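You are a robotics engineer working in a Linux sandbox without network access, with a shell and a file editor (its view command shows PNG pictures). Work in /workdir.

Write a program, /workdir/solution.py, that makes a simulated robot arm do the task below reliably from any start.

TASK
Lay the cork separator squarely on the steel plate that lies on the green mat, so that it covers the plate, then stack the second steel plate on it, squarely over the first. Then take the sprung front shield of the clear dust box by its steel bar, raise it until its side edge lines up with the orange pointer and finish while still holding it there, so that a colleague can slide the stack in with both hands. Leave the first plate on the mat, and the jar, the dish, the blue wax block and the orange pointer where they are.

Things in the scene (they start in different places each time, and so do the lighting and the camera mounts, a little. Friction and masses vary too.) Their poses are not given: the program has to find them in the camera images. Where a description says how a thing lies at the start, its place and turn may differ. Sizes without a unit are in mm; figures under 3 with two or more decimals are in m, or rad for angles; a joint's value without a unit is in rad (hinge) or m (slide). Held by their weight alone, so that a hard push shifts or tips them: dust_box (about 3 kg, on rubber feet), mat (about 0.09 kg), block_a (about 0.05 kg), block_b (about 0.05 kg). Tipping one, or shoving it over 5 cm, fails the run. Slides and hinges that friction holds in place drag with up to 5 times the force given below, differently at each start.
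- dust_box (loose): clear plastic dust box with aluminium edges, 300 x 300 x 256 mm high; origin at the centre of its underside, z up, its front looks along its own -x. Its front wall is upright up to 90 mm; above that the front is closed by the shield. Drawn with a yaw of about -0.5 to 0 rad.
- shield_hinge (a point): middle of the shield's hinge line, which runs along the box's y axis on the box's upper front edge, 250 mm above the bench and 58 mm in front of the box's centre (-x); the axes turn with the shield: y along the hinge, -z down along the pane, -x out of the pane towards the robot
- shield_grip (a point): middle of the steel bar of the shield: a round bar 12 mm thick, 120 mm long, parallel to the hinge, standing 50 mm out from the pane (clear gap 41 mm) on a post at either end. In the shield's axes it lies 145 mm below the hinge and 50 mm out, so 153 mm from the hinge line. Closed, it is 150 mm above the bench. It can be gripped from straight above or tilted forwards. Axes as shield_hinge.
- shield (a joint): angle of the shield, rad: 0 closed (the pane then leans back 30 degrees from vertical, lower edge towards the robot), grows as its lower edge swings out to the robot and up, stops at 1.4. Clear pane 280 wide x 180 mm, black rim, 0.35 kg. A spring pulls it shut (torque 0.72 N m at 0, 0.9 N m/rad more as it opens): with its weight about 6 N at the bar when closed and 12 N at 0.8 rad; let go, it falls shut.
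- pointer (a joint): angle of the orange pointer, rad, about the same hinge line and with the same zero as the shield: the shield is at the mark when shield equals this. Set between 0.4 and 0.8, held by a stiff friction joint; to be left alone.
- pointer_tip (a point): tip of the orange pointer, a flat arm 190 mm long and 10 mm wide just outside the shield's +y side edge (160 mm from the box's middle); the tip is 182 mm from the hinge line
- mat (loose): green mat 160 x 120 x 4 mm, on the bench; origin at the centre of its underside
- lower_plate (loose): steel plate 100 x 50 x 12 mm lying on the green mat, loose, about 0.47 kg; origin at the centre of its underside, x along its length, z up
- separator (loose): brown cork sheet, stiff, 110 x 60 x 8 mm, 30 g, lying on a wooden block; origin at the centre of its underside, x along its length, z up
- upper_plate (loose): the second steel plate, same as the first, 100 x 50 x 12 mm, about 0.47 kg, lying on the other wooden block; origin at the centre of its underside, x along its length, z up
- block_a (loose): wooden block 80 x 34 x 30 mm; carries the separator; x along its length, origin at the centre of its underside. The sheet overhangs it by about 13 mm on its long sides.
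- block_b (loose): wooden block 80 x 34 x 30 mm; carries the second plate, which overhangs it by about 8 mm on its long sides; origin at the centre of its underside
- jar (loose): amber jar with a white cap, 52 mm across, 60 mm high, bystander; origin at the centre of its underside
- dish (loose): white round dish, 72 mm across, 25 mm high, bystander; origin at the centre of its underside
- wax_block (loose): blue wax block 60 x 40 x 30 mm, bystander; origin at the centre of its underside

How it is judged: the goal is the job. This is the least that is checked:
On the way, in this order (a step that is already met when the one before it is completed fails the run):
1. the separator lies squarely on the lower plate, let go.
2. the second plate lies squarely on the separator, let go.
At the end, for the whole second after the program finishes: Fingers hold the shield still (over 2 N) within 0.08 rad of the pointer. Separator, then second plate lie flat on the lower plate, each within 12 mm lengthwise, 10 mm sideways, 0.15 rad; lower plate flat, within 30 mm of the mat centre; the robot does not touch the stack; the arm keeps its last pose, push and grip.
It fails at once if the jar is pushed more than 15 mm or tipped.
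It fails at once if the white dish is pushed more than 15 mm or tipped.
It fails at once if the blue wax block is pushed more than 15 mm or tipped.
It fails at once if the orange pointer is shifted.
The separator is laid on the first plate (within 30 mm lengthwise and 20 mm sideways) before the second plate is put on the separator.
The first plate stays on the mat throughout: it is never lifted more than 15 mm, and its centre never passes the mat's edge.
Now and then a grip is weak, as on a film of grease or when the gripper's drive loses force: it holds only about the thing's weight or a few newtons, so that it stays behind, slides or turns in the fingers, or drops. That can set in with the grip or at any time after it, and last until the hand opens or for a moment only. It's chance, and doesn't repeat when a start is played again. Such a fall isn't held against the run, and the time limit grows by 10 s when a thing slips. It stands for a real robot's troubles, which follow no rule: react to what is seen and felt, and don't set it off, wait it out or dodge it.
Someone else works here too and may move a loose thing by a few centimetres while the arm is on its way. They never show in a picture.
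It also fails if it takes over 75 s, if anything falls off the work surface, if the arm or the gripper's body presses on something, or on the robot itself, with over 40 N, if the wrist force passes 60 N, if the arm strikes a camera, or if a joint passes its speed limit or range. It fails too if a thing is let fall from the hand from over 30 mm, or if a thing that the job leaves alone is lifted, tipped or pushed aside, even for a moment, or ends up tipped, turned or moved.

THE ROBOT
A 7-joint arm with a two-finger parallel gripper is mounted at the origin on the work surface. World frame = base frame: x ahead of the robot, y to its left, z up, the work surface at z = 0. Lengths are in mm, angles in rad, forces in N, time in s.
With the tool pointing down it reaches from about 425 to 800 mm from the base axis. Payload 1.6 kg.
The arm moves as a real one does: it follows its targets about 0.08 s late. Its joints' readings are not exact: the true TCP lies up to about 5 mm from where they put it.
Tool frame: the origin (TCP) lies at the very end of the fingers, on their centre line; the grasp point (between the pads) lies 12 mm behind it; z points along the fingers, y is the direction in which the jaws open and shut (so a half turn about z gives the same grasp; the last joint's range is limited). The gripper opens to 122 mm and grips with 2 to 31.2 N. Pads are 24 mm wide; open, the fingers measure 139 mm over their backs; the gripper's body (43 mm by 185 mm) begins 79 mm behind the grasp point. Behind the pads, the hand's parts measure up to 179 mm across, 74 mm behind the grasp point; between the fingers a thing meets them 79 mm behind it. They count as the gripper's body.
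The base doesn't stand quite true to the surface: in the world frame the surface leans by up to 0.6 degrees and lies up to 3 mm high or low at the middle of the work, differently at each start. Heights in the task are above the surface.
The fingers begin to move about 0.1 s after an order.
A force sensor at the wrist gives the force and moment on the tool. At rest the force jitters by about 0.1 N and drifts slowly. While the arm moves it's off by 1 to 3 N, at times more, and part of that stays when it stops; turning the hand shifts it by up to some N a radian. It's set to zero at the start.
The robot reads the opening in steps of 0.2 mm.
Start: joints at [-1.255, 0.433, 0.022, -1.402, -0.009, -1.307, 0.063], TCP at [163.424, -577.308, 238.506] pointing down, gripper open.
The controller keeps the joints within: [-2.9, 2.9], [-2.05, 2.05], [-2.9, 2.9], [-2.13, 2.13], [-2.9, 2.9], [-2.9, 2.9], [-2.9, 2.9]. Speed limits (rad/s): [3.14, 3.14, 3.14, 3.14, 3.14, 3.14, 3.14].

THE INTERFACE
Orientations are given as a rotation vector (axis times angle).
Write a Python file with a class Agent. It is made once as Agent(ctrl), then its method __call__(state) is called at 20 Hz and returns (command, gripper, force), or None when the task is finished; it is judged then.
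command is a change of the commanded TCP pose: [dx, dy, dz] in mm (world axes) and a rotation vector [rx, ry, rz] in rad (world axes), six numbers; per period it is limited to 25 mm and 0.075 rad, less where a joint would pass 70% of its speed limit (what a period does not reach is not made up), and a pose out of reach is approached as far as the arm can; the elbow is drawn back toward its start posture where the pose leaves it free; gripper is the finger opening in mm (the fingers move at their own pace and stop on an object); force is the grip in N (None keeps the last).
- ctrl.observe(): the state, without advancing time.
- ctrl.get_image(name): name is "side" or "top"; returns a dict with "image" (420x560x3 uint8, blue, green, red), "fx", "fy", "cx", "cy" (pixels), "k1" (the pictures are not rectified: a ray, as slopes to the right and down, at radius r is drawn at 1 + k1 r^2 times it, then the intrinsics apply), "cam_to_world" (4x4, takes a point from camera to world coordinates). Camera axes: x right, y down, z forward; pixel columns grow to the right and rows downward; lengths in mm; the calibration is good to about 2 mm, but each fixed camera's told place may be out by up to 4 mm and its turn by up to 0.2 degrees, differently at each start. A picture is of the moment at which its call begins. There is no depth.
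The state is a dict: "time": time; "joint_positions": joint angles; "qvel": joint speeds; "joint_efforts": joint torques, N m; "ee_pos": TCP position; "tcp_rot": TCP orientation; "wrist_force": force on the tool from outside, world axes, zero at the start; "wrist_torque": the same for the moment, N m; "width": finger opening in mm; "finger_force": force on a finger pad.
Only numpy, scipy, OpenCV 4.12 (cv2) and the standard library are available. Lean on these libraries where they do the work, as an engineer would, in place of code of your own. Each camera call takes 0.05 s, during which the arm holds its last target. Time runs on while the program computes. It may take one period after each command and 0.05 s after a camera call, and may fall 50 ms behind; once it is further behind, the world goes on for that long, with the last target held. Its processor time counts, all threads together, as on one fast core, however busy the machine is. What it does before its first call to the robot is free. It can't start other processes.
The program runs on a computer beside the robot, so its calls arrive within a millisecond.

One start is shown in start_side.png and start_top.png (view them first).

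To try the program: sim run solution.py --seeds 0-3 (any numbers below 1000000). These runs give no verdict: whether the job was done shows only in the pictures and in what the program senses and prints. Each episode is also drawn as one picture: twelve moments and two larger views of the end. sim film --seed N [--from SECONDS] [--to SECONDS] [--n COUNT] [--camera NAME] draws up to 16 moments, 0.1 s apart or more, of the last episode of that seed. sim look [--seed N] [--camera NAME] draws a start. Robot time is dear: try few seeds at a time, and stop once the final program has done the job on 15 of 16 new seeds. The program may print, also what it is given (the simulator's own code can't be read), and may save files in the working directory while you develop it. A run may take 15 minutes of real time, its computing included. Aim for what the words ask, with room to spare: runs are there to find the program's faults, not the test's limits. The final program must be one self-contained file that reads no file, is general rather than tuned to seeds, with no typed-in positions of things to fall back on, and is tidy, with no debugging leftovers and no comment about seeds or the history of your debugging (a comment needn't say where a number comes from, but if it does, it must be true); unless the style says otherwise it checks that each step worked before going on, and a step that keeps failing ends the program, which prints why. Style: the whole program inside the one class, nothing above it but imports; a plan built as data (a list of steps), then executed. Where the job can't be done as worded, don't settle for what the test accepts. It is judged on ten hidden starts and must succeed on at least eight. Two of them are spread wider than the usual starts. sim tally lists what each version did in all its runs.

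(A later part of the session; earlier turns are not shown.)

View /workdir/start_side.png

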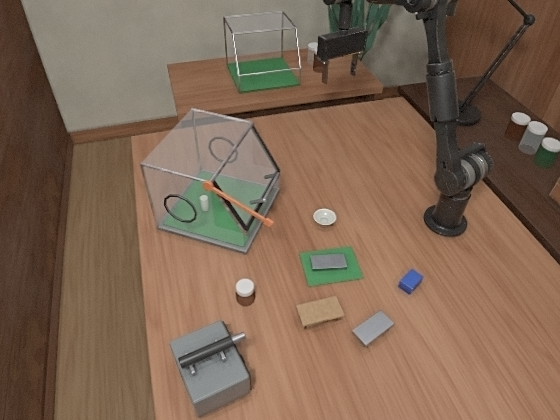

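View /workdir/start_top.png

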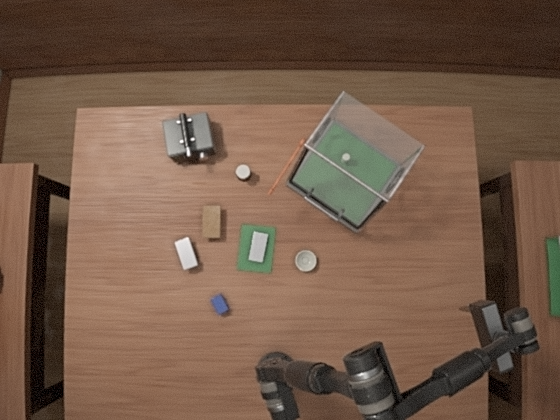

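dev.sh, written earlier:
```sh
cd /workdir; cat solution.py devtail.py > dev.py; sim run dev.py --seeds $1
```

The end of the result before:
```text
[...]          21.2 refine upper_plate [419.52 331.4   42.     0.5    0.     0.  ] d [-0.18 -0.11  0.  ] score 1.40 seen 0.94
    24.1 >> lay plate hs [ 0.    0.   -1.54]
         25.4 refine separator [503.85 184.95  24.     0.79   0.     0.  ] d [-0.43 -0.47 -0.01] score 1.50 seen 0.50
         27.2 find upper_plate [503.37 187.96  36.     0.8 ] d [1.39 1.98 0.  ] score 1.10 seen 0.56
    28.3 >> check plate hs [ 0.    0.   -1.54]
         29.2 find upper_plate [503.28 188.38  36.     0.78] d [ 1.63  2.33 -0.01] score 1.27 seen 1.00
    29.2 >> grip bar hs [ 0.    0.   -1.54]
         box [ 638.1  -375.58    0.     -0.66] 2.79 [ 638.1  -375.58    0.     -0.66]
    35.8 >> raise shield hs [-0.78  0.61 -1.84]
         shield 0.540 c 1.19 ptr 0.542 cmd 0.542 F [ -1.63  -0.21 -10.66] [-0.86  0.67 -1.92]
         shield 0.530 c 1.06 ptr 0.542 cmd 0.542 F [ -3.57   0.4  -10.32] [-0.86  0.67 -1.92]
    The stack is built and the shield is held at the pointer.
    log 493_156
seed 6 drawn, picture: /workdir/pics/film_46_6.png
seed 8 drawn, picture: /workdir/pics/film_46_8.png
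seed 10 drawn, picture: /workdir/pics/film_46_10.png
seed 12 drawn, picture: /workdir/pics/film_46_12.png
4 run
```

```bash
cd /workdir; cat > t5.py <<'E'
from rp import *
T=[]
for tag,t in (('474_71',28.1),('480_44',31.0),('480_44',37.0),('493_156',17.3)):
    A,V,d=min(replay(tag),key=lambda r:abs(r[0].state['time']-t)); c=[]
    for v in V:
        k=6 if v['name']=='side' else 8;im=cv2.resize(d[v['name']]['image'],None,fx=k,fy=k,interpolation=2); p=A.project(v,A.poses['mat']+([0,40,0] if tag!='480_44' else [-40,30,0]))*k
        c.append(cv2.resize(cv2.getRectSubPix(im,(700,700),(float(p[0]),float(p[1]))),(480,480)))
    T.append(np.vstack(c))
cv2.imwrite('/tmp/o.png',np.hstack(T))
E
python3 t5.py; python3 tr.py 480_44 36.9 38.8 2;python3 tr.py 434_174 24.9 25.6
```

View /tmp/o.png

```text
36.94 [378.7 125.4  62.2] [ 0.  -0.1  0.9] F [-1.4  0.9  2. ] M 0.01 -0.01 0.02 w 77.8/78 ff 0.0
37.14 [378.8 125.4  62.4] [ 0.2 -0.1  2.2] F [-1.   0.8  1.8] M -0.01 -0.01 0.04 w 78.1/78 ff 0.0
37.24 [378.9 125.5  62.4] [0.3 0.  3.2] F [-1.3  0.7  1.7] M -0.01 -0.00 0.03 w 78.1/78 ff 0.0
37.34 [379.9 126.1  62.3] [1.3 0.6 3.2] F [-1.1  1.2  1.5] M 0.01 -0.02 0.04 w 78.1/78 ff 0.0
37.44 [380.1 126.2  62.3] [1.4 0.7 3.2] F [-1.2  1.   1.5] M -0.02 -0.02 0.02 w 78.1/78 ff 0.0
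37.54 [380.1 126.3  62.3] [1.5 0.8 3.2] F [-1.3  1.   1.8] M -0.00 -0.01 0.03 w 78.1/78 ff 0.0
37.64 [380.1 126.4  62.3] [1.5 0.9 3.1] F [-1.3  0.7  1.6] M 0.00 -0.00 0.03 w 78.1/78 ff 0.0
37.74 [380.1 126.3  61.9] [1.4 0.8 4.9] F [-1.3  1.1  1.6] M 0.00 -0.01 0.03 w 78.1/78 ff 0.0
37.84 [380.7 126.2  60.1] [2.1 0.8 6.4] F [-1.1  0.6  1.9] M 0.00 -0.02 0.03 w 78.1/78 ff 0.0
37.94 [380.3 125.7  56.6] [1.7 0.2 7.4] F [-1.3  1.   1.5] M -0.01 0.00 0.03 w 78.1/78 ff 0.0
38.04 [379.8 125.6  51.9] [1.2 0.1 7.6] F [-1.1  1.6  2.1] M -0.01 -0.02 0.02 w 78.1/78 ff 0.0
38.14 [379.4 125.4  46.5] [ 0.7 -0.1  7.3] F [-0.7  0.8  1.9] M -0.00 -0.03 0.03 w 78.1/78 ff 0.0
38.24 [379.2 125.4  41.4] [ 0.5 -0.1  7.1] F [-1.1  1.   1.7] M -0.02 -0.00 0.03 w 78.1/78 ff 0.0
38.34 [379.1 125.4  36.3] [ 0.4 -0.1  6.9] F [-1.3  1.1  1.8] M 0.00 0.00 0.04 w 78.1/78 ff 0.0
38.44 [379.  125.3  32. ] [ 0.3 -0.2  3. ] F [-0.5  0.3  5.4] M -0.12 0.07 0.03 w 78.1/78 ff 1.1
38.54 [379.  125.2  31.8] [ 0.4 -0.3  2.7] F [ 0.1  1.5 19.2] M 0.11 0.65 0.05 w 78.1/94 ff 8.8
38.64 [381.1 125.2  32. ] [ 2.4 -0.2  3. ] F [ 1.6  2.2 18.8] M 0.18 0.32 0.01 w 82.2/94 ff 8.5
38.74 [385.6 125.   32.6] [ 7.  -0.5  3.6] F [ 2.6  1.9 13.5] M 0.13 -0.05 0.01 w 92.4/94 ff 6.2
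24.93 [516.1 408.4  39.8] [-0.5 -1.2  1.2] F [ 1.3 -2.5  0.1] M 0.04 0.04 0.11 w 49.8/0 ff 31.0
24.98 [516.1 408.3  39.8] [-0.5 -1.2  1. ] F [ 1.2 -2.5  2.1] M -0.00 0.04 0.09 w 49.8/0 ff 31.0
25.02 [516.1 408.3  39.8] [-0.5 -1.2  0.1] F [ 1.7 -3.2  1.2] M -0.08 -0.02 0.09 w 49.8/0 ff 31.0
25.07 [516.1 408.3  39.8] [-0.5 -1.2 -2.1] F [ 1.4 -3.   0.8] M -0.03 -0.04 0.09 w 49.8/0 ff 31.0
25.12 [516.1 408.4  39.8] [-0.5 -1.2 -5.5] F [ 1.7 -3.   1. ] M -0.02 -0.00 0.09 w 49.8/0 ff 31.0
25.18 [516.1 408.4  39.8] [ -0.5  -1.2 -10.3] F [ 1.7 -3.1  1.4] M -0.02 -0.05 0.09 w 49.8/0 ff 31.0
25.23 [515.6 408.2  39.8] [ -0.9  -1.4 -15.8] F [ 2.5 -2.2 -0.1] M 0.16 -0.15 0.10 w 49.8/0 ff 31.0
25.27 [513.5 407.   40.5] [ -3.1  -2.5 -21.3] F [ 1.7 -2.8 -2.2] M 0.12 -0.02 0.09 w 49.8/0 ff 31.0
25.32 [511.7 405.8  44. ] [ -4.9  -3.7 -23.9] F [ 1.  -3.5 -2.2] M 0.05 0.04 0.09 w 49.4/0 ff 31.0
25.38 [511.9 407.3  51.5] [ -4.7  -2.2 -16.5] F [ 0.4 -1.7 -0.1] M 0.09 0.09 0.08 w 39.6/39 ff 0.0
25.43 [515.1 409.9  60.8] [-1.5  0.3 -7.1] F [ 0.8 -1.   2.5] M 0.20 0.10 0.10 w 19.9/39 ff 0.0
25.48 [517.7 410.3  66.9] [ 1.2  0.8 -1. ] F [ 2.1 -3.1  3.6] M 0.07 -0.05 0.09 w 7.0/39 ff 0.0
25.52 [517.8 409.7  68.3] [1.2 0.1 0.4] F [ 2.3 -3.2  2.4] M -0.01 -0.01 0.08 w 11.3/39 ff 0.0
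25.57 [516.8 409.1  68. ] [ 0.3 -0.4  0. ] F [ 1.4 -3.1  1.1] M 0.05 0.06 0.11 w 19.1/39 ff 0.0
```

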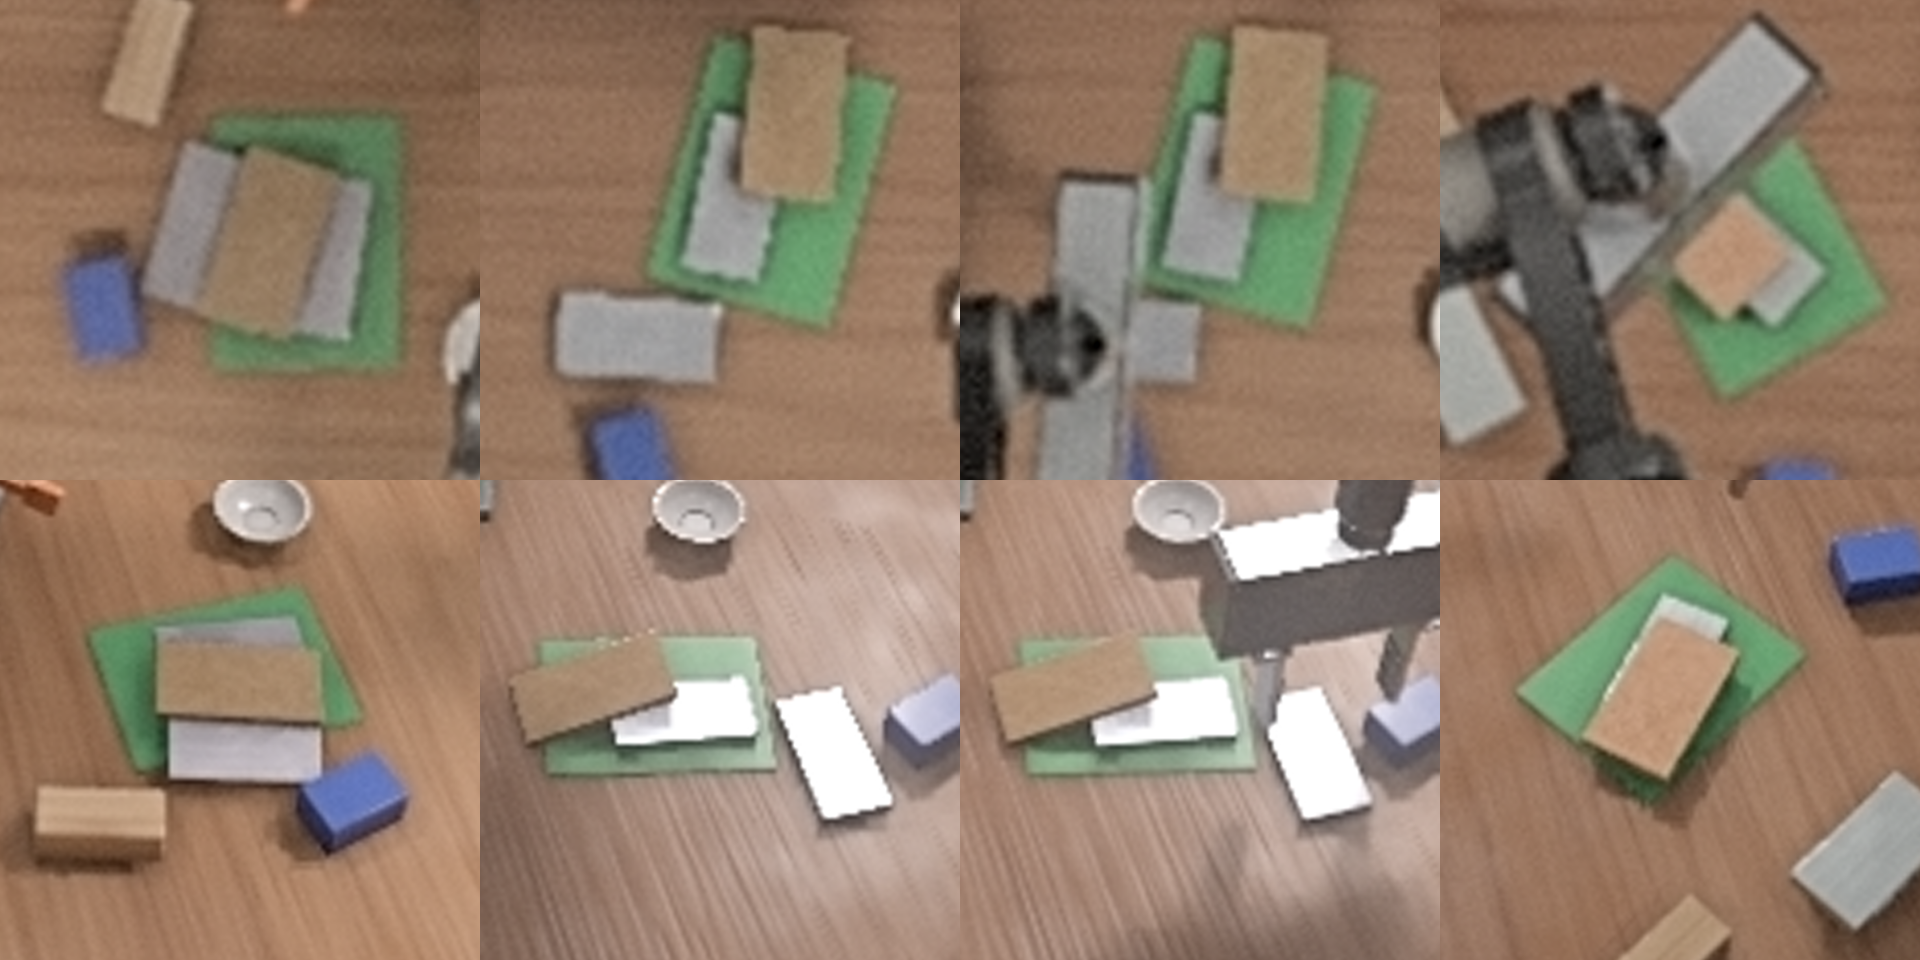

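```bash
cd /workdir; python3 - <<'E'
from ed import *
rep("        self.hemmed_in = set()  # pieces with no room for the fingers at their long sides\n","        self.bumps = []  # points where the fingers met something beside a piece\n")
rep('''        yield from self.fingers(max(self.state["width"] + 16 * (self.state["finger_force"] > 1), 24))
''','''        if self.opening == 0:
            yield from self.fingers(min(max(self.state["width"] + 16, 24), 122))
''')
block("    def choose_grasp","    def resight",'''    def choose_grasp(self, name, pose, obstacles):
        """Shift, lean and spin of the plainest grasp with room for the fingers and clear of the pointer."""
        length, width, _, _ = self.SHAPES[name]
        goal = self.goal(name)

        def margin(option):
            gap = self.clearance(self.hover_pose(end, (*option, 0), height) for end in (pose, goal)
                                 for height in np.linspace(end[2] - 8, self.HOVER, 4))
            pos, rot = self.hover_pose(pose, (*option, 0))
            beside = np.abs(rot.inv().apply((obstacles - pos - self.hand_shift) * [1, 1, 0])[:, :2])
            edge = (length if option[2] else width) / 2
            room = np.max(np.abs(beside - [0, edge + 13]) - [12, 10], axis=1).min(initial=np.inf)
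            return min(gap - 28, room - 4)

        quarter = np.copysign(np.pi / 2, np.arctan2(pose[1], pose[0]) - (pose[3] + goal[3]) / 2)
        options = [(base + sign * shift * (not spin), sign * lean, spin)
                   for base, spin in ((0, 0), (16, 0), (-16, 0), (0, quarter))
                   for shift, lean in ((0, 0), (8, 0.08), (10, 0.16), (12, 0.24), (14, 0.32), (16, 0.4))
                   for sign in ((-1, 1) if lean else (1,)) if abs(base + sign * shift) <= 16]
        return next((option for option in options if margin(option) > 0), None) or max(options, key=margin)

    def footprint(self, pose, length, width):
        """Points that fill a rectangle at this pose."""
        square = self.grid((0, 0), 0, 0.5, 0.0625).reshape(-1, 3)
        return pose[:3] + self.turn(pose).apply(square * [length, width, 0])

    def obstacles_near(self, name, views):
        """Points of everything round a piece that stands higher than its underside."""
        pose = self.poses[name]
        others = {"lower_plate", "separator", "upper_plate"} - {name}
        for piece in others | {name}:
            self.hide(views, self.solid(piece))
        points = self.grid(pose, 30, 110, 4)
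        clear, brown, green = (self.sample(views[0], layer, points) for layer in ("clear", "brown", "green"))
        strange = cv2.morphologyEx(np.uint8((clear > 0.9) & (brown + green < 0.4)), cv2.MORPH_OPEN, np.ones((3, 3)))
        known = np.vstack([self.footprint(block, *self.BLOCK[:2]) for block in self.blocks]
                          + [self.footprint(self.poses[piece], *self.SHAPES[piece][:2]) for piece in others])
        return np.vstack([points[strange > 0], known[known[:, 2] > pose[2] - self.SHAPES[name][2] + 7], *self.bumps])

''')
rep("    BLOCK_HEIGHT = 30","    BLOCK = (80, 34, 30)")
s=s.replace("self.BLOCK_HEIGHT","self.BLOCK[2]")
import ed; ed.s=ed.s.replace("self.BLOCK_HEIGHT","self.BLOCK[2]").replace("self.block_places","self.blocks")
rep("[self.poses[name] for name in self.on_block]","[self.flat_pose(self.poses[name], self.BLOCK[2], self.poses[name][3]) for name in self.on_block]")
block("    def locate","        down = self.turn(pose).apply(self.DOWN)",'''    def locate(self, name, views):
        """Searches the bench for a piece that may lie anyhow; returns whether it was found."""
        centre = (self.poses[name][:3] + self.poses["mat"]) / 2
        radius = np.linalg.norm(self.poses[name][:2] - centre[:2]) + 170
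        fits = [self.refine(views, name, start, (0, 1, 2, 3)) for z in (12, 26, 40)
                for start in self.candidates(views, name, centre, z, radius, 3, self.ALL_YAWS)]
        fits = [fit for fit in fits
                if name == "separator" or np.linalg.norm(fit[0][:3] - self.poses["lower_plate"][:3]) > 10]
        if not fits:
            return False
        level, score, _ = max(fits, key=lambda fit: fit[1] * np.sqrt(fit[2]))
        tilted, tilted_score, _ = self.refine(views, name, level, range(6))
        if tilted_score < self.GOOD_FIT:
            return False
        is_tilted = tilted_score > 1.1 * score and np.abs(tilted[4:]).max() > 0.1
        self.poses[name] = tilted if is_tilted else level
        return True

    def take_stock(self, name):
        """Finds a stray piece with the arm out of the way; returns the obstacles round it.

        A falling plate may have knocked the separator, which then has to be laid again first.
        """
        yield from self.stand_aside("mat", -0.45)
        views = self.look()
        found = self.locate(name, views)
        over_stack = self.poses[name][:3] - self.poses["lower_plate"][:3]
        if name == "upper_plate" and not (found and np.hypot(*over_stack[:2]) < 70 and over_stack[2] > 6):
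            goal = self.goal("separator")
            self.poses["separator"], score, _ = self.find(views, "separator", goal, goal[2], 30)
            if score < self.GOOD_FIT or not self.lies_squarely("separator"):
                raise self.Failure("the separator has been knocked", resume="pick separator")
        self.require(found, f"cannot find the {name}")
        return self.obstacles_near(name, views)

    def pick(self, name):
        """Feels for the top of a piece, grips it and lifts it."""
        length, width, thickness, _ = self.SHAPES[name]
        on_block = name in self.on_block
        self.on_block.discard(name)
        self.opening = 24
        obstacles = np.empty((0, 3)) if on_block else (yield from self.take_stock(name))

        def aim():
            pose = self.facing(self.poses[name], self.goal(name)[3])
            return pose, self.choose_grasp(name, pose, obstacles)

        def hover():
            pose, grasp = aim()
            return self.hover_pose(pose, (*grasp, 0))

        yield from self.approach(name, hover)
        pose, grasp = aim()
        span = length if grasp[2] else width
''')
rep('''            self.hemmed_in ^= {name}
''','''            self.bumps += [top + self.hand_shift + rot.apply([x, y * (span / 2 + 15), 0]) for x in (-12, 12) for y in (-1, 1)]
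''')
rep("        self.hemmed_in.discard(name)\n","        self.bumps = []\n")
rep("12 if on_block else 48","12 if on_block else 30")
rep("(10 if on_block else 45)","(10 if on_block else 27)")
block("    def follow_stack","    # ------------------------------------------------------------------ shield",'''    def follow_stack(self, name, before):
        """If the top piece has moved and left bare mat behind, the lower plate has gone with it."""
        lower, top = self.poses["lower_plate"], self.facing(self.poses[name], before[3])
        points = self.footprint(lower, 92, 42)[None]
        views = self.look([self.solid(name)] + ([self.held_solid()] if self.held else []))
        greenness = np.concatenate([self.sample(view, "floor", points)[self.sample(view, "clear", points) > 0.9]
                                    for view in views])
        if greenness.size > 20 and np.percentile(greenness, 15) > 0.12:
            lower[[0, 1, 3]] += (top - before)[[0, 1, 3]]

    def inspect(self, name):
        """Checks that a piece lies squarely in the stack, and that the lower plate is still under it."""
        yield from self.step_back()
        goal, views = self.goal(name), self.look()
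        was_laid = self.lies_squarely(name)
        pose, score, _ = self.find(views, name, goal, goal[2], 60, 3)
        self.require(score > self.GOOD_FIT, f"cannot see the {name} on the stack")
        self.poses[name] = pose
        if name == "separator":
            self.hide(views, self.solid(name))
            lower, score, seen = self.find(views, "lower_plate", goal, self.poses["lower_plate"][2], 70)
            if score > self.GOOD_FIT and seen > 0.2:
                self.poses["lower_plate"] = lower
                raise self.Failure("the lower plate is not covered")
        if was_laid and not self.lies_squarely(name):
            self.follow_stack(name, goal)
        self.require(self.lies_squarely(name), f"the {name} does not lie squarely")

''')
save()
E
cat > t5.py <<'E'
from rp import *
import glob,os
# greenness of the lower plate and of bare mat, to set follow_stack's threshold
from util import load
for d in load():
    class C:
        def get_image(s,n): return d[n][0]
    A=Agent(C()); A.state=d['st']; A.wait=lambda t:iter(()); list(A.survey()); V=A.look(); lp=A.poses['lower_plate']
    P=A.footprint(lp,92,42)[None]; out=[np.percentile(A.sample(v,'floor',P),[50,90]) for v in V]
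    A.hide(V,A.solid('lower_plate')); P=A.footprint(lp,125,75)[None]
    print(*out,'mat',*[np.percentile(A.sample(v,'floor',P)[A.sample(v,'clear',P)>.9],[15]) for v in V])
E
python3 t5.py
```

```text
[0.   0.07] [0.   0.07] mat [0.2] [0.2]
[0.02 0.07] [-0.01  0.05] mat [0.14] [0.17]
[-0.01  0.05] [-0.03  0.02] mat [0.15] [0.2]
[-0.    0.05] [-0.01  0.07] mat [0.18] [0.2]
[-0.01  0.06] [-0.03  0.04] mat [0.14] [0.17]
[-0.02  0.04] [-0.02  0.08] mat [-0.03] [0.2]
[-0.03  0.04] [-0.02  0.04] mat [0.2] [0.08]
[0.   0.05] [0.01 0.08] mat [0.08] [0.1]
[0.01 0.07] [0.01 0.07] mat [0.2] [-0.03]
[0.01 0.06] [0. 0.] mat [0.08] [-0.02]
[0.02 0.08] [0.02 0.05] mat [0.2] [0.2]
[-0.01  0.04] [-0.01  0.06] mat [0.18] [-0.02]
[0.   0.06] [-0.01  0.05] mat [0.15] [0.2]
[0.02 0.06] [0.02 0.08] mat [-0.02] [-0.03]
[-0.    0.06] [-0.01  0.06] mat [0.2] [0.2]
[-0.01  0.03] [0.01 0.07] mat [0.13] [0.18]
[0.03 0.07] [0. 0.] mat [0.17] [-0.03]
[-0.    0.08] [-0.02  0.05] mat [0.2] [0.15]
[-0.    0.05] [0.   0.02] mat [0.16] [0.13]
[0.02 0.08] [0.01 0.1 ] mat [0.14] [-0.01]
[-0.01  0.05] [-0.01  0.03] mat [0.2] [0.04]
[-0.01  0.03] [0.01 0.08] mat [0.18] [0.17]
[-0.01  0.04] [-0.03  0.03] mat [0.2] [0.2]
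[0.   0.04] [-0.    0.06] mat [0.2] [0.12]
```

```bash
cd /workdir; python3 - <<'E'
from ed import *
rep("np.percentile(greenness, 15) > 0.12","np.median(greenness) > 0.13")
save()
s=open('devtail.py').read()
s=s.replace("s.poses[name]=s.poses[name]+[22,-24,0,.2 if name!='box' else .05,0,0]; s.done=True","""for n in name.split(): s.poses[n]=s.poses[n]+[22,-24,0,.2 if n!='box' else .05,0,0]
                s.done=True""")
open('devtail.py','w').write(s)
E
sh dev.sh 6,8,12,9,7,4 "(474,71):('drop','upper_plate',75),(480,44):('weak','upper_plate',230),(493,156):('drop','separator',75),(490,150):('belief','lower_plate separator upper_plate','pick plate'),(665,70):('belief','box','grip bar'),(508,198):('belief','lower_plate','lay separator')" | grep -v " 0.1 find"
```

```text
seed 6: stopped at 75.00 s: out of time (75.0 s, 3.47 s of it while the program computed)
  peaks (forces smoothed over 0.04 s; joint_speed as a share of its limit): {'wrist_N': 9.21, 'joint_speed': 0.35}
  printed:
    0.0 >> survey hs [0. 0. 0.]
    0.1 >> pick separator hs [0. 0. 0.]
         grasp (-8, -0.08, 0)
    FAULT ('drop', 'upper_plate', 75)
         6.3 refine separator [584.89 172.52  38.    -0.27   0.     0.  ] d [-0.31 -0.3  -0.  ] score 1.21 seen 0.85
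         grasp (-8, -0.08, 0)
         8.6 refine separator [584.69 173.17  38.    -0.26   0.     0.  ] d [-0.67  0.27  0.  ] score 1.08 seen 0.50
    11.4 >> lay separator hs [ 0.   0.  -5.6]
         12.7 refine lower_plate [466.12  62.19  16.    -0.12   0.     0.  ] d [-0.67 -0.37 -0.01] score 1.31 seen 0.50
         14.5 find separator [467.16  61.96  24.    -0.11] d [ 0.39 -0.48  0.  ] score 1.00 seen 0.50
    15.6 >> check separator hs [ 0.   0.  -5.6]
         16.6 find separator [467.83  61.67  24.    -0.1 ] d [ 1.09 -0.69  0.01] score 1.08 seen 1.00
         16.6 find lower_plate [478.83  38.48  16.    -0.1 ] d [ 14.6  -22.51   0.01] score 0.00 seen 0.00
    16.6 >> pick plate hs [ 0.   0.  -5.6]
         18.2 refine upper_plate [466.39 378.89  42.     0.3    0.     0.  ] d [-0.34  0.22  0.01] score 1.34 seen 0.89
         20.7 refine upper_plate [466.48 379.22  42.     0.28   0.     0.  ] d [-0.16  0.51 -0.  ] score 1.46 seen 0.78
    23.5 >> lay plate hs [ 0.    0.   -7.24]
    24.8 INJECT
    25.3 s, lay plate: the upper_plate slipped out of the fingers
    25.8 >> check plate hs [ 0.    0.   -7.24]
         26.7 find upper_plate [472.67  76.41  36.    -0.14] d [ 4.25 14.5  -0.03] score 0.15 seen 1.00
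    26.7 s, check plate: cannot see the upper_plate on the stack
    26.7 >> pick plate hs [ 0.    0.   -7.24]
         27.9 refine upper_plate [797.03 251.33  18.68   0.25  -0.11   0.03] d [-0.7  -1.59  0.06] score 0.57 seen 1.00
         27.9 find separator [471.25  91.48  24.    -0.24] d [ 1.17 29.32 -0.13] score 0.80 seen 1.00
    27.9 s, pick plate: the separator has been knocked
    27.9 >> pick separator hs [ 0.    0.   -7.24]
         28.8 refine separator [471.47  92.04  23.04  -0.22  -0.03   0.05] d [-0.02 -0.46  0.02] score 0.84 seen 1.00
         grasp (0, 0, np.float64(1.5707963267948966))
         31.2 refine separator [471.44  92.4   25.41  -0.24   0.     0.  ] d [-0.14 -0.12  0.  ] score 0.80 seen 1.00
         31.2 find separator [473.08  99.44  25.41  -0.26] d [-0.24  7.1  -0.02] score 0.95 seen 0.80
    31.2 s: taking fresh aim at the separator
         grasp (0, 0, np.float64(1.5707963267948966))
         31.6 refine separator [473.22 100.18  25.41  -0.23   0.     0.  ] d [-0.06  0.75  0.03] score 0.96 seen 0.80
         grasp (0, 0, np.float64(1.5707963267948966))
         34.6 refine separator [471.07  99.27  25.41  -0.22   0.     0.  ] d [-1.9  -0.68  0.04] score 0.77 seen 0.90
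         34.6 find separator [471.18  99.33  25.41  -0.21] d [-1.81 -0.59  0.05] score 0.81 seen 0.85
    37.8 >> lay separator hs [ 0.    0.   -7.24]
         38.5 refine lower_plate [465.62  60.29  16.    -0.13   0.     0.  ] d [-0.96 -2.3  -0.02] score 1.22 seen 0.56
         40.4 find separator [468.35  58.6   24.    -0.11] d [ 1.95 -3.68  0.  ] score 1.00 seen 0.55
         42.3 find separator [456.73  62.97  24.    -0.11] d [-10.09  -0.63   0.  ] score 1.51 seen 0.25
    43.4 >> check separator hs [-0.41 -3.66 -7.24]
         44.4 find separator [459.94  62.35  24.    -0.08] d [-6.83 -0.89  0.03] score 1.05 seen 1.00
         44.4 find lower_plate [482.85 137.99  16.    -0.21] d [ 7.51 76.83 -0.09] score 1.48 seen 0.89
    44.4 s, check separator: the lower plate is not covered
    44.4 >> pick separator hs [-0.41 -3.66 -7.24]
         46.6 refine separator [460.31  61.88  23.74  -0.08   0.01   0.01] d [-0.21 -0.26 -0.01] score 0.94 seen 1.00
         48.3 refine separator [459.85  62.19  24.45  -0.07   0.     0.  ] d [-0.69  0.02  0.  ] score 1.09 seen 0.85
         51.0 refine separator [460.29  62.17  24.45  -0.08   0.     0.  ] d [-0.25  0.03  0.  ] score 0.94 seen 0.70
    54.3 >> lay separator hs [-0.41 -3.66 -7.24]
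         55.3 refine lower_plate [483.69 138.02  16.    -0.21   0.     0.  ] d [ 0.82  0.2  -0.  ] score 1.52 seen 0.56
         56.8 find separator [482.62 138.45  24.    -0.21] d [-0.32  0.41  0.  ] score 1.06 seen 0.60
    57.8 >> check separator hs [-0.41 -3.66 -7.24]
         58.8 find separator [481.43 132.45  24.    -0.18] d [-0.25 -5.71  0.03] score 0.94 seen 1.00
         58.8 find lower_plate [466.29  61.49  16.    -0.11] d [ -0.58 -78.27   0.1 ] score 1.04 seen 0.67
    58.8 s, check separator: the lower plate is not covered
    58.8 >> pick separator hs [-0.41 -3.66 -7.24]
         60.2 refine separator [483.29 138.08  32.12  -0.22   0.06   0.07] d [-0.15  0.17 -0.02] score 1.04 seen 1.00
         62.2 refine separator [483.15 137.46  33.16  -0.18   0.     0.  ] d [-0.17 -0.46  0.02] score 1.03 seen 0.85
         64.8 refine separator [482.97 143.04  33.16  -0.13   0.     0.  ] d [-1.43  4.97  0.07] score 1.06 seen 0.70
    67.8 s, pick separator: the fingers did not shut on the separator
    68.8 >> pick separator hs [-0.41 -3.66 -7.24]
         70.4 refine separator [481.35 136.46  23.23  -0.15  -0.    -0.15] d [ 0.06 -0.48 -0.01] score 1.08 seen 1.00
    log 474_71
         72.4 refine separator [481.53 137.17  21.8   -0.13   0.     0.  ] d [0.14 0.26 0.  ] score 1.12 seen 0.85
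seed 8: ran (60.79 s, 3.44 s of it while the program computed)
  peaks (forces smoothed over 0.04 s; joint_speed as a share of its limit): {'wrist_N': 11.06, 'joint_speed': 0.63}
  printed:
    0.0 >> survey hs [0. 0. 0.]
    0.1 >> pick separator hs [0. 0. 0.]
    FAULT ('weak', 'upper_plate', 230)
         7.5 refine separator [603.06 274.81  38.    -0.1    0.     0.  ] d [ 0.3  -0.37  0.02] score 1.20 seen 0.75
         11.5 refine separator [598.23 273.23  38.    -0.08   0.     0.  ] d [-4.33 -2.48  0.03] score 1.01 seen 0.65
    14.3 >> lay separator hs [ 0.    0.   -2.83]
         16.1 refine lower_plate [467.77  65.86  16.    -0.18   0.     0.  ] d [-0.23 -0.39  0.  ] score 1.60 seen 0.56
         18.0 find separator [468.94  62.89  24.    -0.18] d [ 1.45 -3.1  -0.  ] score 0.85 seen 0.50
    19.1 >> check separator hs [ 0.    0.   -2.83]
         20.1 find separator [470.11  62.37  24.    -0.17] d [ 2.7  -3.41  0.01] score 0.91 seen 1.00
         20.1 find lower_plate [462.91  91.89  16.    -0.27] d [-9.64 24.37 -0.09] score 0.46 seen 0.50
    20.1 >> pick plate hs [ 0.    0.   -2.83]
         21.5 refine upper_plate [335.93 311.88  42.     0.37   0.     0.  ] d [-0.32  0.21 -0.  ] score 1.48 seen 0.78
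         24.0 refine upper_plate [335.39 311.19  42.     0.38   0.     0.  ] d [-1.08 -0.24  0.  ] score 1.41 seen 0.89
    26.8 >> lay plate hs [ 0.    0.   -2.84]
    27.5 INJECT
    27.7 s, lay plate: the upper_plate slipped out of the fingers
    28.3 >> check plate hs [ 0.    0.   -2.84]
         29.2 find upper_plate [412.41  92.29  36.    -0.21] d [-59.41  15.77  -0.03] score 0.40 seen 1.00
    29.2 s, check plate: cannot see the upper_plate on the stack
    29.2 >> pick plate hs [ 0.    0.   -2.84]
         30.8 refine upper_plate [380.22 123.03  11.81  -1.63  -0.01   0.07] d [ 0.28 -0.09  0.  ] score 1.38 seen 1.00
         30.8 find separator [494.17  46.32  24.    -0.39] d [ 29.23 -14.91  -0.21] score 0.33 seen 1.00
    30.8 s, pick plate: the separator has been knocked
    30.8 >> pick separator hs [ 0.    0.   -2.84]
         31.8 refine separator [502.65  43.21  19.05  -0.39  -0.1    0.03] d [ 0.15  0.64 -0.01] score 0.87 seen 1.00
         34.0 refine separator [503.39  41.6   23.12  -0.38   0.     0.  ] d [ 1.43 -0.59  0.  ] score 0.75 seen 0.80
         34.0 find separator [503.04  41.68  23.12  -0.38] d [ 1.08 -0.64  0.  ] score 0.77 seen 0.85
         36.9 refine separator [504.64  44.62  23.12  -0.45   0.     0.  ] d [ 1.47  2.68 -0.07] score 0.66 seen 0.70
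         36.9 find separator [504.56  44.91  23.12  -0.45] d [ 1.3   2.92 -0.07] score 0.67 seen 0.75
    36.9 s, pick separator: the separator has moved
    37.5 >> pick separator hs [ 0.    0.   -2.84]
         39.3 refine separator [502.81  42.93  18.79  -0.4   -0.1    0.05] d [ 0.05  0.52 -0.01] score 0.87 seen 1.00
         41.6 refine separator [503.43  41.81  23.41  -0.38   0.     0.  ] d [ 1.05 -0.29  0.01] score 0.77 seen 0.80
         41.6 find separator [503.34  41.76  23.41  -0.38] d [ 0.99 -0.37  0.01] score 0.81 seen 0.85
         44.3 refine separator [504.74  44.99  23.41  -0.45   0.     0.  ] d [ 1.06  3.15 -0.06] score 0.68 seen 0.70
         44.3 find separator [504.54  45.18  23.41  -0.45] d [ 0.8   3.25 -0.06] score 0.68 seen 0.75
    44.3 s, pick separator: the separator has moved
    44.8 >> pick separator hs [ 0.    0.   -2.84]
         46.7 refine separator [502.4   42.81  18.29  -0.39  -0.1    0.05] d [ 0.06  0.25 -0.01] score 0.86 seen 1.00
         49.0 refine separator [503.27  41.92  23.39  -0.37   0.     0.  ] d [ 1.2  -0.25  0.01] score 0.78 seen 0.80
         49.0 find separator [502.72  41.97  23.39  -0.37] d [ 0.67 -0.41  0.01] score 0.80 seen 0.80
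         51.7 refine separator [503.97  41.89  23.39  -0.37   0.     0.  ] d [ 1.85 -0.02  0.02] score 0.63 seen 0.70
         51.7 find separator [504.06  45.01  23.39  -0.44] d [ 0.77  2.91 -0.06] score 0.67 seen 0.75
    51.7 s, pick separator: the separator has moved
    52.2 >> pick separator hs [ 0.    0.   -2.84]
         54.0 refine separator [502.48  42.49  19.12  -0.39  -0.08   0.02] d [-0.01 -0.79  0.03] score 0.88 seen 1.00
         56.4 refine separator [502.9   42.93  20.56  -0.44   0.     0.  ] d [ 0.19 -0.22 -0.02] score 0.79 seen 0.80
         56.4 find separator [502.71  42.83  20.56  -0.44] d [ 0.05 -0.39 -0.01] score 0.78 seen 0.80
         59.0 refine separator [502.85  43.44  20.56  -0.44   0.     0.  ] d [-0.07  0.22 -0.01] score 0.67 seen 0.70
         59.0 find separator [502.86  43.27  20.56  -0.44] d [ 0.01  0.08 -0.01] score 0.67 seen 0.70
    59.0 s, pick separator: the separator has moved
    Giving up: 'pick separator' failed 4 times.
    log 480_44
seed 12: ran (55.08 s, 1.68 s of it while the program computed)
  peaks (forces smoothed over 0.04 s; joint_speed as a share of its limit): {'wrist_N': 10.76, 'joint_speed': 0.38}
  printed:
    0.0 >> survey hs [0. 0. 0.]
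    0.1 >> pick separator hs [0. 0. 0.]
    FAULT ('drop', 'separator', 75)
         8.0 refine separator [568.47 366.11  38.     0.59   0.     0.  ] d [-0.19  0.08  0.01] score 1.58 seen 0.95
         11.5 refine separator [564.16 363.54  38.     0.56   0.     0.  ] d [-5.2   0.29 -0.02] score 1.38 seen 0.85
    14.4 >> lay separator hs [ 0.    0.   -3.07]
    15.4 INJECT
    15.9 s, lay separator: the separator slipped out of the fingers
    16.4 >> check separator hs [ 0.    0.   -3.07]
         17.3 find separator [504.61 186.16  24.     0.79] d [30.3  10.31 -0.05] score 1.14 seen 1.00
         17.3 find lower_plate [492.23 158.1   16.     0.84] d [ 1.17  0.73 -0.  ] score 1.14 seen 0.28
    17.3 s, check separator: the lower plate is not covered
    17.3 >> pick separator hs [ 0.    0.   -3.07]
         18.7 refine separator [504.22 184.82  20.96   0.78  -0.02   0.01] d [-0.16 -0.18  0.  ] score 1.17 seen 1.00
         20.7 refine separator [504.25 184.92  22.21   0.79   0.     0.  ] d [-0.06 -0.12  0.01] score 1.23 seen 1.00
         23.7 refine separator [501.14 184.68  22.21   0.78   0.     0.  ] d [-2.44  1.9  -0.  ] score 1.10 seen 0.95
    27.0 >> lay separator hs [ 0.    0.   -3.07]
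         27.6 refine lower_plate [491.76 156.36  16.     0.83   0.     0.  ] d [-1.61 -0.82 -0.01] score 1.73 seen 0.39
         29.7 find separator [489.47 159.88  24.     0.84] d [-0.54  3.24  0.  ] score 1.24 seen 0.70
    30.8 >> check separator hs [ 0.    0.   -3.07]
         31.7 find separator [489.96 159.65  24.     0.84] d [-0.37  2.72  0.01] score 1.22 seen 1.00
         31.7 find lower_plate [452.89 129.02  16.    -0.98] d [-47.96   9.7    1.33] score 0.01 seen 0.61
    31.7 >> pick plate hs [ 0.    0.   -3.07]
         33.0 refine upper_plate [419.6  331.58  42.     0.51   0.     0.  ] d [-0.03  0.01  0.01] score 1.45 seen 0.89
         35.8 refine upper_plate [419.94 331.85  42.     0.5    0.     0.  ] d [0.4  0.09 0.  ] score 1.40 seen 0.94
    38.7 >> lay plate hs [ 0.    0.   -1.52]
         40.1 refine separator [490.08 159.42  24.     0.84   0.     0.  ] d [-0.1  -0.24 -0.01] score 1.47 seen 0.50
         42.0 find upper_plate [491.72 159.42  36.     0.84] d [0.63 1.26 0.  ] score 1.22 seen 0.56
    43.0 >> check plate hs [ 0.    0.   -1.52]
         44.0 find upper_plate [491.87 160.44  36.     0.83] d [ 1.49  1.83 -0.01] score 1.45 seen 1.00
    44.0 >> grip bar hs [ 0.    0.   -1.52]
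         box [ 637.95 -375.6     0.     -0.66] 2.8 [ 638.1  -375.58    0.     -0.66]
    50.5 >> raise shield hs [-0.71  0.56 -1.8 ]
         shield 0.540 c 1.18 ptr 0.542 cmd 0.542 F [ -1.92  -0.29 -10.55] [-0.92  0.71 -1.99]
         shield 0.530 c 1.03 ptr 0.542 cmd 0.542 F [ -3.91   0.59 -10.62] [-0.92  0.71 -1.99]
    The stack is built and the shield is held at the pointer.
    log 493_156
seed 9: ran (48.93 s, 1.38 s of it while the program computed)
  peaks (forces smoothed over 0.04 s; joint_speed as a share of its limit): {'wrist_N': 11.59, 'joint_speed': 0.56}
  printed:
    0.0 >> survey hs [0. 0. 0.]
    0.1 >> pick separator hs [0. 0. 0.]
    FAULT ('belief', 'lower_plate separator upper_plate', 'pick plate')
         7.4 refine separator [655.98 208.81  38.    -0.4    0.     0.  ] d [-0.09  0.69  0.01] score 1.33 seen 0.65
         10.7 refine separator [650.27 206.37  38.    -0.4    0.     0.  ] d [-4.35 -3.81  0.01] score 1.22 seen 0.45
    13.6 >> lay separator hs [ 0.    0.   -1.42]
         15.0 refine lower_plate [482.43 141.27  16.    -0.2    0.     0.  ] d [-0.21 -0.18 -0.01] score 1.23 seen 0.56
         16.8 find separator [484.86 144.64  24.    -0.19] d [ 1.53  3.59 -0.  ] score 0.96 seen 0.55
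         18.8 find separator [482.57 141.92  24.    -0.19] d [-0.2   0.48 -0.  ] score 0.98 seen 0.55
    19.9 >> check separator hs [ 0.69  3.53 -1.42]
         20.9 find separator [483.6  142.02  24.    -0.18] d [0.79 0.78 0.02] score 1.08 seen 1.00
         20.9 find lower_plate [488.67 117.41  16.    -0.42] d [ 10.51 -22.39  -0.23] score 0.00 seen 0.00
    20.9 >> pick plate hs [ 0.69  3.53 -1.42]
         22.1 refine upper_plate [494.62 300.37  42.     0.05   0.     0.  ] d [-4.58 -5.34 -0.07] score 0.01 seen 0.61
         22.1 find upper_plate [476.58 329.83  42.    -0.07] d [-18.95  26.08  -0.19] score 1.20 seen 0.83
    22.1 s: taking fresh aim at the upper_plate
         22.5 refine upper_plate [476.83 330.42  42.    -0.08   0.     0.  ] d [ 0.21  0.61 -0.01] score 1.16 seen 0.83
         25.1 refine upper_plate [476.27 330.63  42.    -0.07   0.     0.  ] d [-0.36  0.78 -0.  ] score 1.03 seen 0.72
    27.9 >> lay plate hs [ 0.69  3.53 -1.8 ]
         29.4 refine separator [505.39 136.77  24.    -0.29   0.     0.  ] d [ 0.22 18.75 -0.31] score 0.23 seen 0.65
         29.4 find separator [483.83 142.07  24.    -0.17] d [-21.21  24.55  -0.2 ] score 1.08 seen 1.00
    29.4 s: taking fresh aim at the separator
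         29.8 refine separator [483.81 142.14  24.    -0.18   0.     0.  ] d [-0.04  0.06 -0.01] score 1.17 seen 0.70
         34.3 find upper_plate [482.22 142.67  36.    -0.19] d [-0.91  1.06 -0.  ] score 1.16 seen 0.50
    35.3 >> check plate hs [ 0.69  3.53 -1.8 ]
         36.3 find upper_plate [482.43 142.13  36.    -0.19] d [-0.59  0.56 -0.  ] score 1.13 seen 1.00
    36.3 >> grip bar hs [ 0.69  3.53 -1.8 ]
         box [ 630.39 -394.22    0.     -0.36] 2.12 [ 630.37 -393.82    0.     -0.36]
    43.5 >> raise shield hs [ 0.69  3.53 -1.8 ]
         shield 0.665 c 0.48 ptr 0.692 cmd 0.692 F [-0.3   1.1  -9.59] [ 0.69  3.53 -1.8 ]
         shield 0.675 c 0.45 ptr 0.692 cmd 0.706 F [ 0.1   1.35 -9.56] [ 0.69  3.53 -1.8 ]
    The stack is built and the shield is held at the pointer.
    log 490_150
seed 7: ran (45.44 s, 1.19 s of it while the program computed)
  peaks (forces smoothed over 0.04 s; joint_speed as a share of its limit): {'wrist_N': 10.99, 'joint_speed': 0.5}
  printed:
    0.0 >> survey hs [0. 0. 0.]
    0.1 >> pick separator hs [0. 0. 0.]
    FAULT ('belief', 'box', 'grip bar')
         7.0 refine separator [537.13 234.01  38.     0.24   0.     0.  ] d [ 0.5  -0.18 -0.01] score 1.32 seen 0.95
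         10.0 refine separator [534.5  232.64  38.     0.28   0.     0.  ] d [-2.38 -0.86  0.03] score 1.35 seen 0.85
    12.8 >> lay separator hs [ 0.    0.   -6.47]
         14.3 refine lower_plate [677.17  74.77  16.     0.79   0.     0.  ] d [-0.34 -0.78  0.  ] score 1.33 seen 0.56
         16.2 find separator [674.27  76.97  24.     0.79] d [-0.81  2.82 -0.  ] score 1.13 seen 0.70
    17.3 >> check separator hs [ 0.    0.   -6.47]
         18.3 find separator [675.03  76.29  24.     0.82] d [-0.75  1.81  0.03] score 1.14 seen 1.00
         18.3 find lower_plate [645.41  55.87  16.    -1.15] d [-36.1    8.54   1.2 ] score 0.01 seen 0.33
    18.3 >> pick plate hs [ 0.    0.   -6.47]
         20.0 refine upper_plate [538.31 353.12  42.    -0.1    0.     0.  ] d [-0.24  0.01 -0.  ] score 1.21 seen 0.83
         22.4 refine upper_plate [538.21 352.82  42.    -0.1    0.     0.  ] d [-0.3  -0.29 -0.01] score 1.28 seen 0.67
    25.2 >> lay plate hs [ 0.    0.   -7.93]
         27.0 refine separator [675.02  76.91  24.     0.81   0.     0.  ] d [ 0.44  0.43 -0.01] score 1.22 seen 0.65
         29.3 find upper_plate [678.28  77.01  36.     0.79] d [ 2.04 -0.   -0.  ] score 1.20 seen 0.56
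    30.3 >> check plate hs [ 0.    0.   -7.93]
         31.3 find upper_plate [678.23  77.64  36.     0.79] d [ 2.46  0.48 -0.  ] score 1.27 seen 1.00
    31.3 >> grip bar hs [ 0.    0.   -7.93]
         box [ 625.94 -307.94    0.     -0.63] 2.45 [ 647.63 -331.77    0.     -0.58]
    33.6 s: the dust box is not where it was
         box [ 628.76 -307.99    0.      0.93] 1.04 [ 647.63 -331.77    0.     -0.58]
         box [ 629.33 -307.76    0.      0.93] 1.21 [ 647.63 -331.77    0.     -0.58]
         box [ 625.63 -307.81    0.     -0.63] 2.43 [ 647.63 -331.77    0.     -0.58]
         box [ 625.06 -308.49    0.     -0.64] 2.12 [ 647.63 -331.77    0.     -0.58]
         box [ 625.63 -307.81    0.     -0.63] 2.43 [ 625.63 -307.81    0.     -0.63]
    40.9 >> raise shield hs [ 0.03 -0.03 -7.91]
         shield 0.525 c 0.70 ptr 0.518 cmd 0.518 F [ 4.87 -3.07 -8.31] [ 0.03 -0.02 -7.92]
         shield 0.525 c 0.71 ptr 0.518 cmd 0.518 F [ 4.69 -3.07 -8.34] [ 0.03 -0.02 -7.92]
    The stack is built and the shield is held at the pointer.
    log 665_70
seed 4: ran (42.44 s, 1.29 s of it while the program computed)
  peaks (forces smoothed over 0.04 s; joint_speed as a share of its limit): {'wrist_N': 9.44, 'joint_speed': 0.39}
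  printed:
    0.0 >> survey hs [0. 0. 0.]
    0.1 >> pick separator hs [0. 0. 0.]
    FAULT ('belief', 'lower_plate', 'lay separator')
         7.1 refine separator [519.95 348.83  38.     0.52   0.     0.  ] d [ 0.26  0.2  -0.01] score 0.98 seen 1.00
         10.8 refine separator [516.71 346.68  38.     0.52   0.     0.  ] d [-3.62 -0.02 -0.01] score 1.15 seen 0.95
    13.7 >> lay separator hs [ 0.    0.   -5.97]
         14.9 refine lower_plate [532.51 184.04  16.     0.82   0.     0.  ] d [-2.78 -8.34  0.01] score 0.03 seen 0.50
         14.9 find lower_plate [506.21 215.7   16.     0.62] d [ 2.14 32.53 -0.2 ] score 1.32 seen 0.28
    14.9 s: taking fresh aim at the lower_plate
         15.2 refine lower_plate [506.52 215.48  16.     0.63   0.     0.  ] d [ 0.13 -0.36  0.01] score 1.33 seen 0.28
         17.1 find separator [506.77 217.17  24.     0.62] d [ 1.3   0.87 -0.  ] score 1.23 seen 0.70
    18.2 >> check separator hs [ 0.    0.   -5.97]
         19.1 find separator [506.86 217.64  24.     0.62] d [ 1.65  1.2  -0.  ] score 1.08 seen 1.00
         19.1 find lower_plate [492.27 229.06  16.     0.66] d [-3.65 18.96  0.05] score 0.01 seen 0.39
    19.1 >> pick plate hs [ 0.    0.   -5.97]
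         20.4 refine upper_plate [418.88 413.26  42.     0.22   0.     0.  ] d [-0.72  0.4  -0.02] score 1.26 seen 0.89
         23.2 refine upper_plate [419.05 413.85  42.     0.21   0.     0.  ] d [-0.42  0.94 -0.03] score 1.32 seen 0.78
    26.0 >> lay plate hs [ 0.   0.  -6.3]
         27.6 refine separator [507.04 217.37  24.     0.63   0.     0.  ] d [-0.01 -0.32  0.01] score 1.24 seen 0.45
         29.4 find upper_plate [505.92 217.55  36.     0.62] d [ 0.83  1.67 -0.  ] score 1.36 seen 0.56
    30.5 >> check plate hs [ 0.   0.  -6.3]
         31.4 find upper_plate [506.49 216.99  36.     0.62] d [0.97 0.88 0.01] score 1.31 seen 1.00
    31.4 >> grip bar hs [ 0.   0.  -6.3]
         box [ 744.43 -305.27    0.     -0.72] 2.16 [ 746.33 -304.5     0.     -0.71]
    37.5 >> raise shield hs [-1.08  0.93 -6.74]
         shield 0.650 c 0.42 ptr 0.654 cmd 0.654 F [  5.07  -2.55 -11.84] [-2.46  2.12 -7.22]
         shield 0.650 c 0.42 ptr 0.654 cmd 0.654 F [  4.3   -2.73 -11.6 ] [-2.46  2.12 -7.22]
    The stack is built and the shield is held at the pointer.
    log 508_198
seed 4 drawn, picture: /workdir/pics/film_52_4.png
seed 6 drawn, picture: /workdir/pics/film_52_6.png
seed 7 drawn, picture: /workdir/pics/film_52_7.png
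seed 8 drawn, picture: /workdir/pics/film_52_8.png
seed 9 drawn, picture: /workdir/pics/film_52_9.png
seed 12 drawn, picture: /workdir/pics/film_52_12.png
6 run
```

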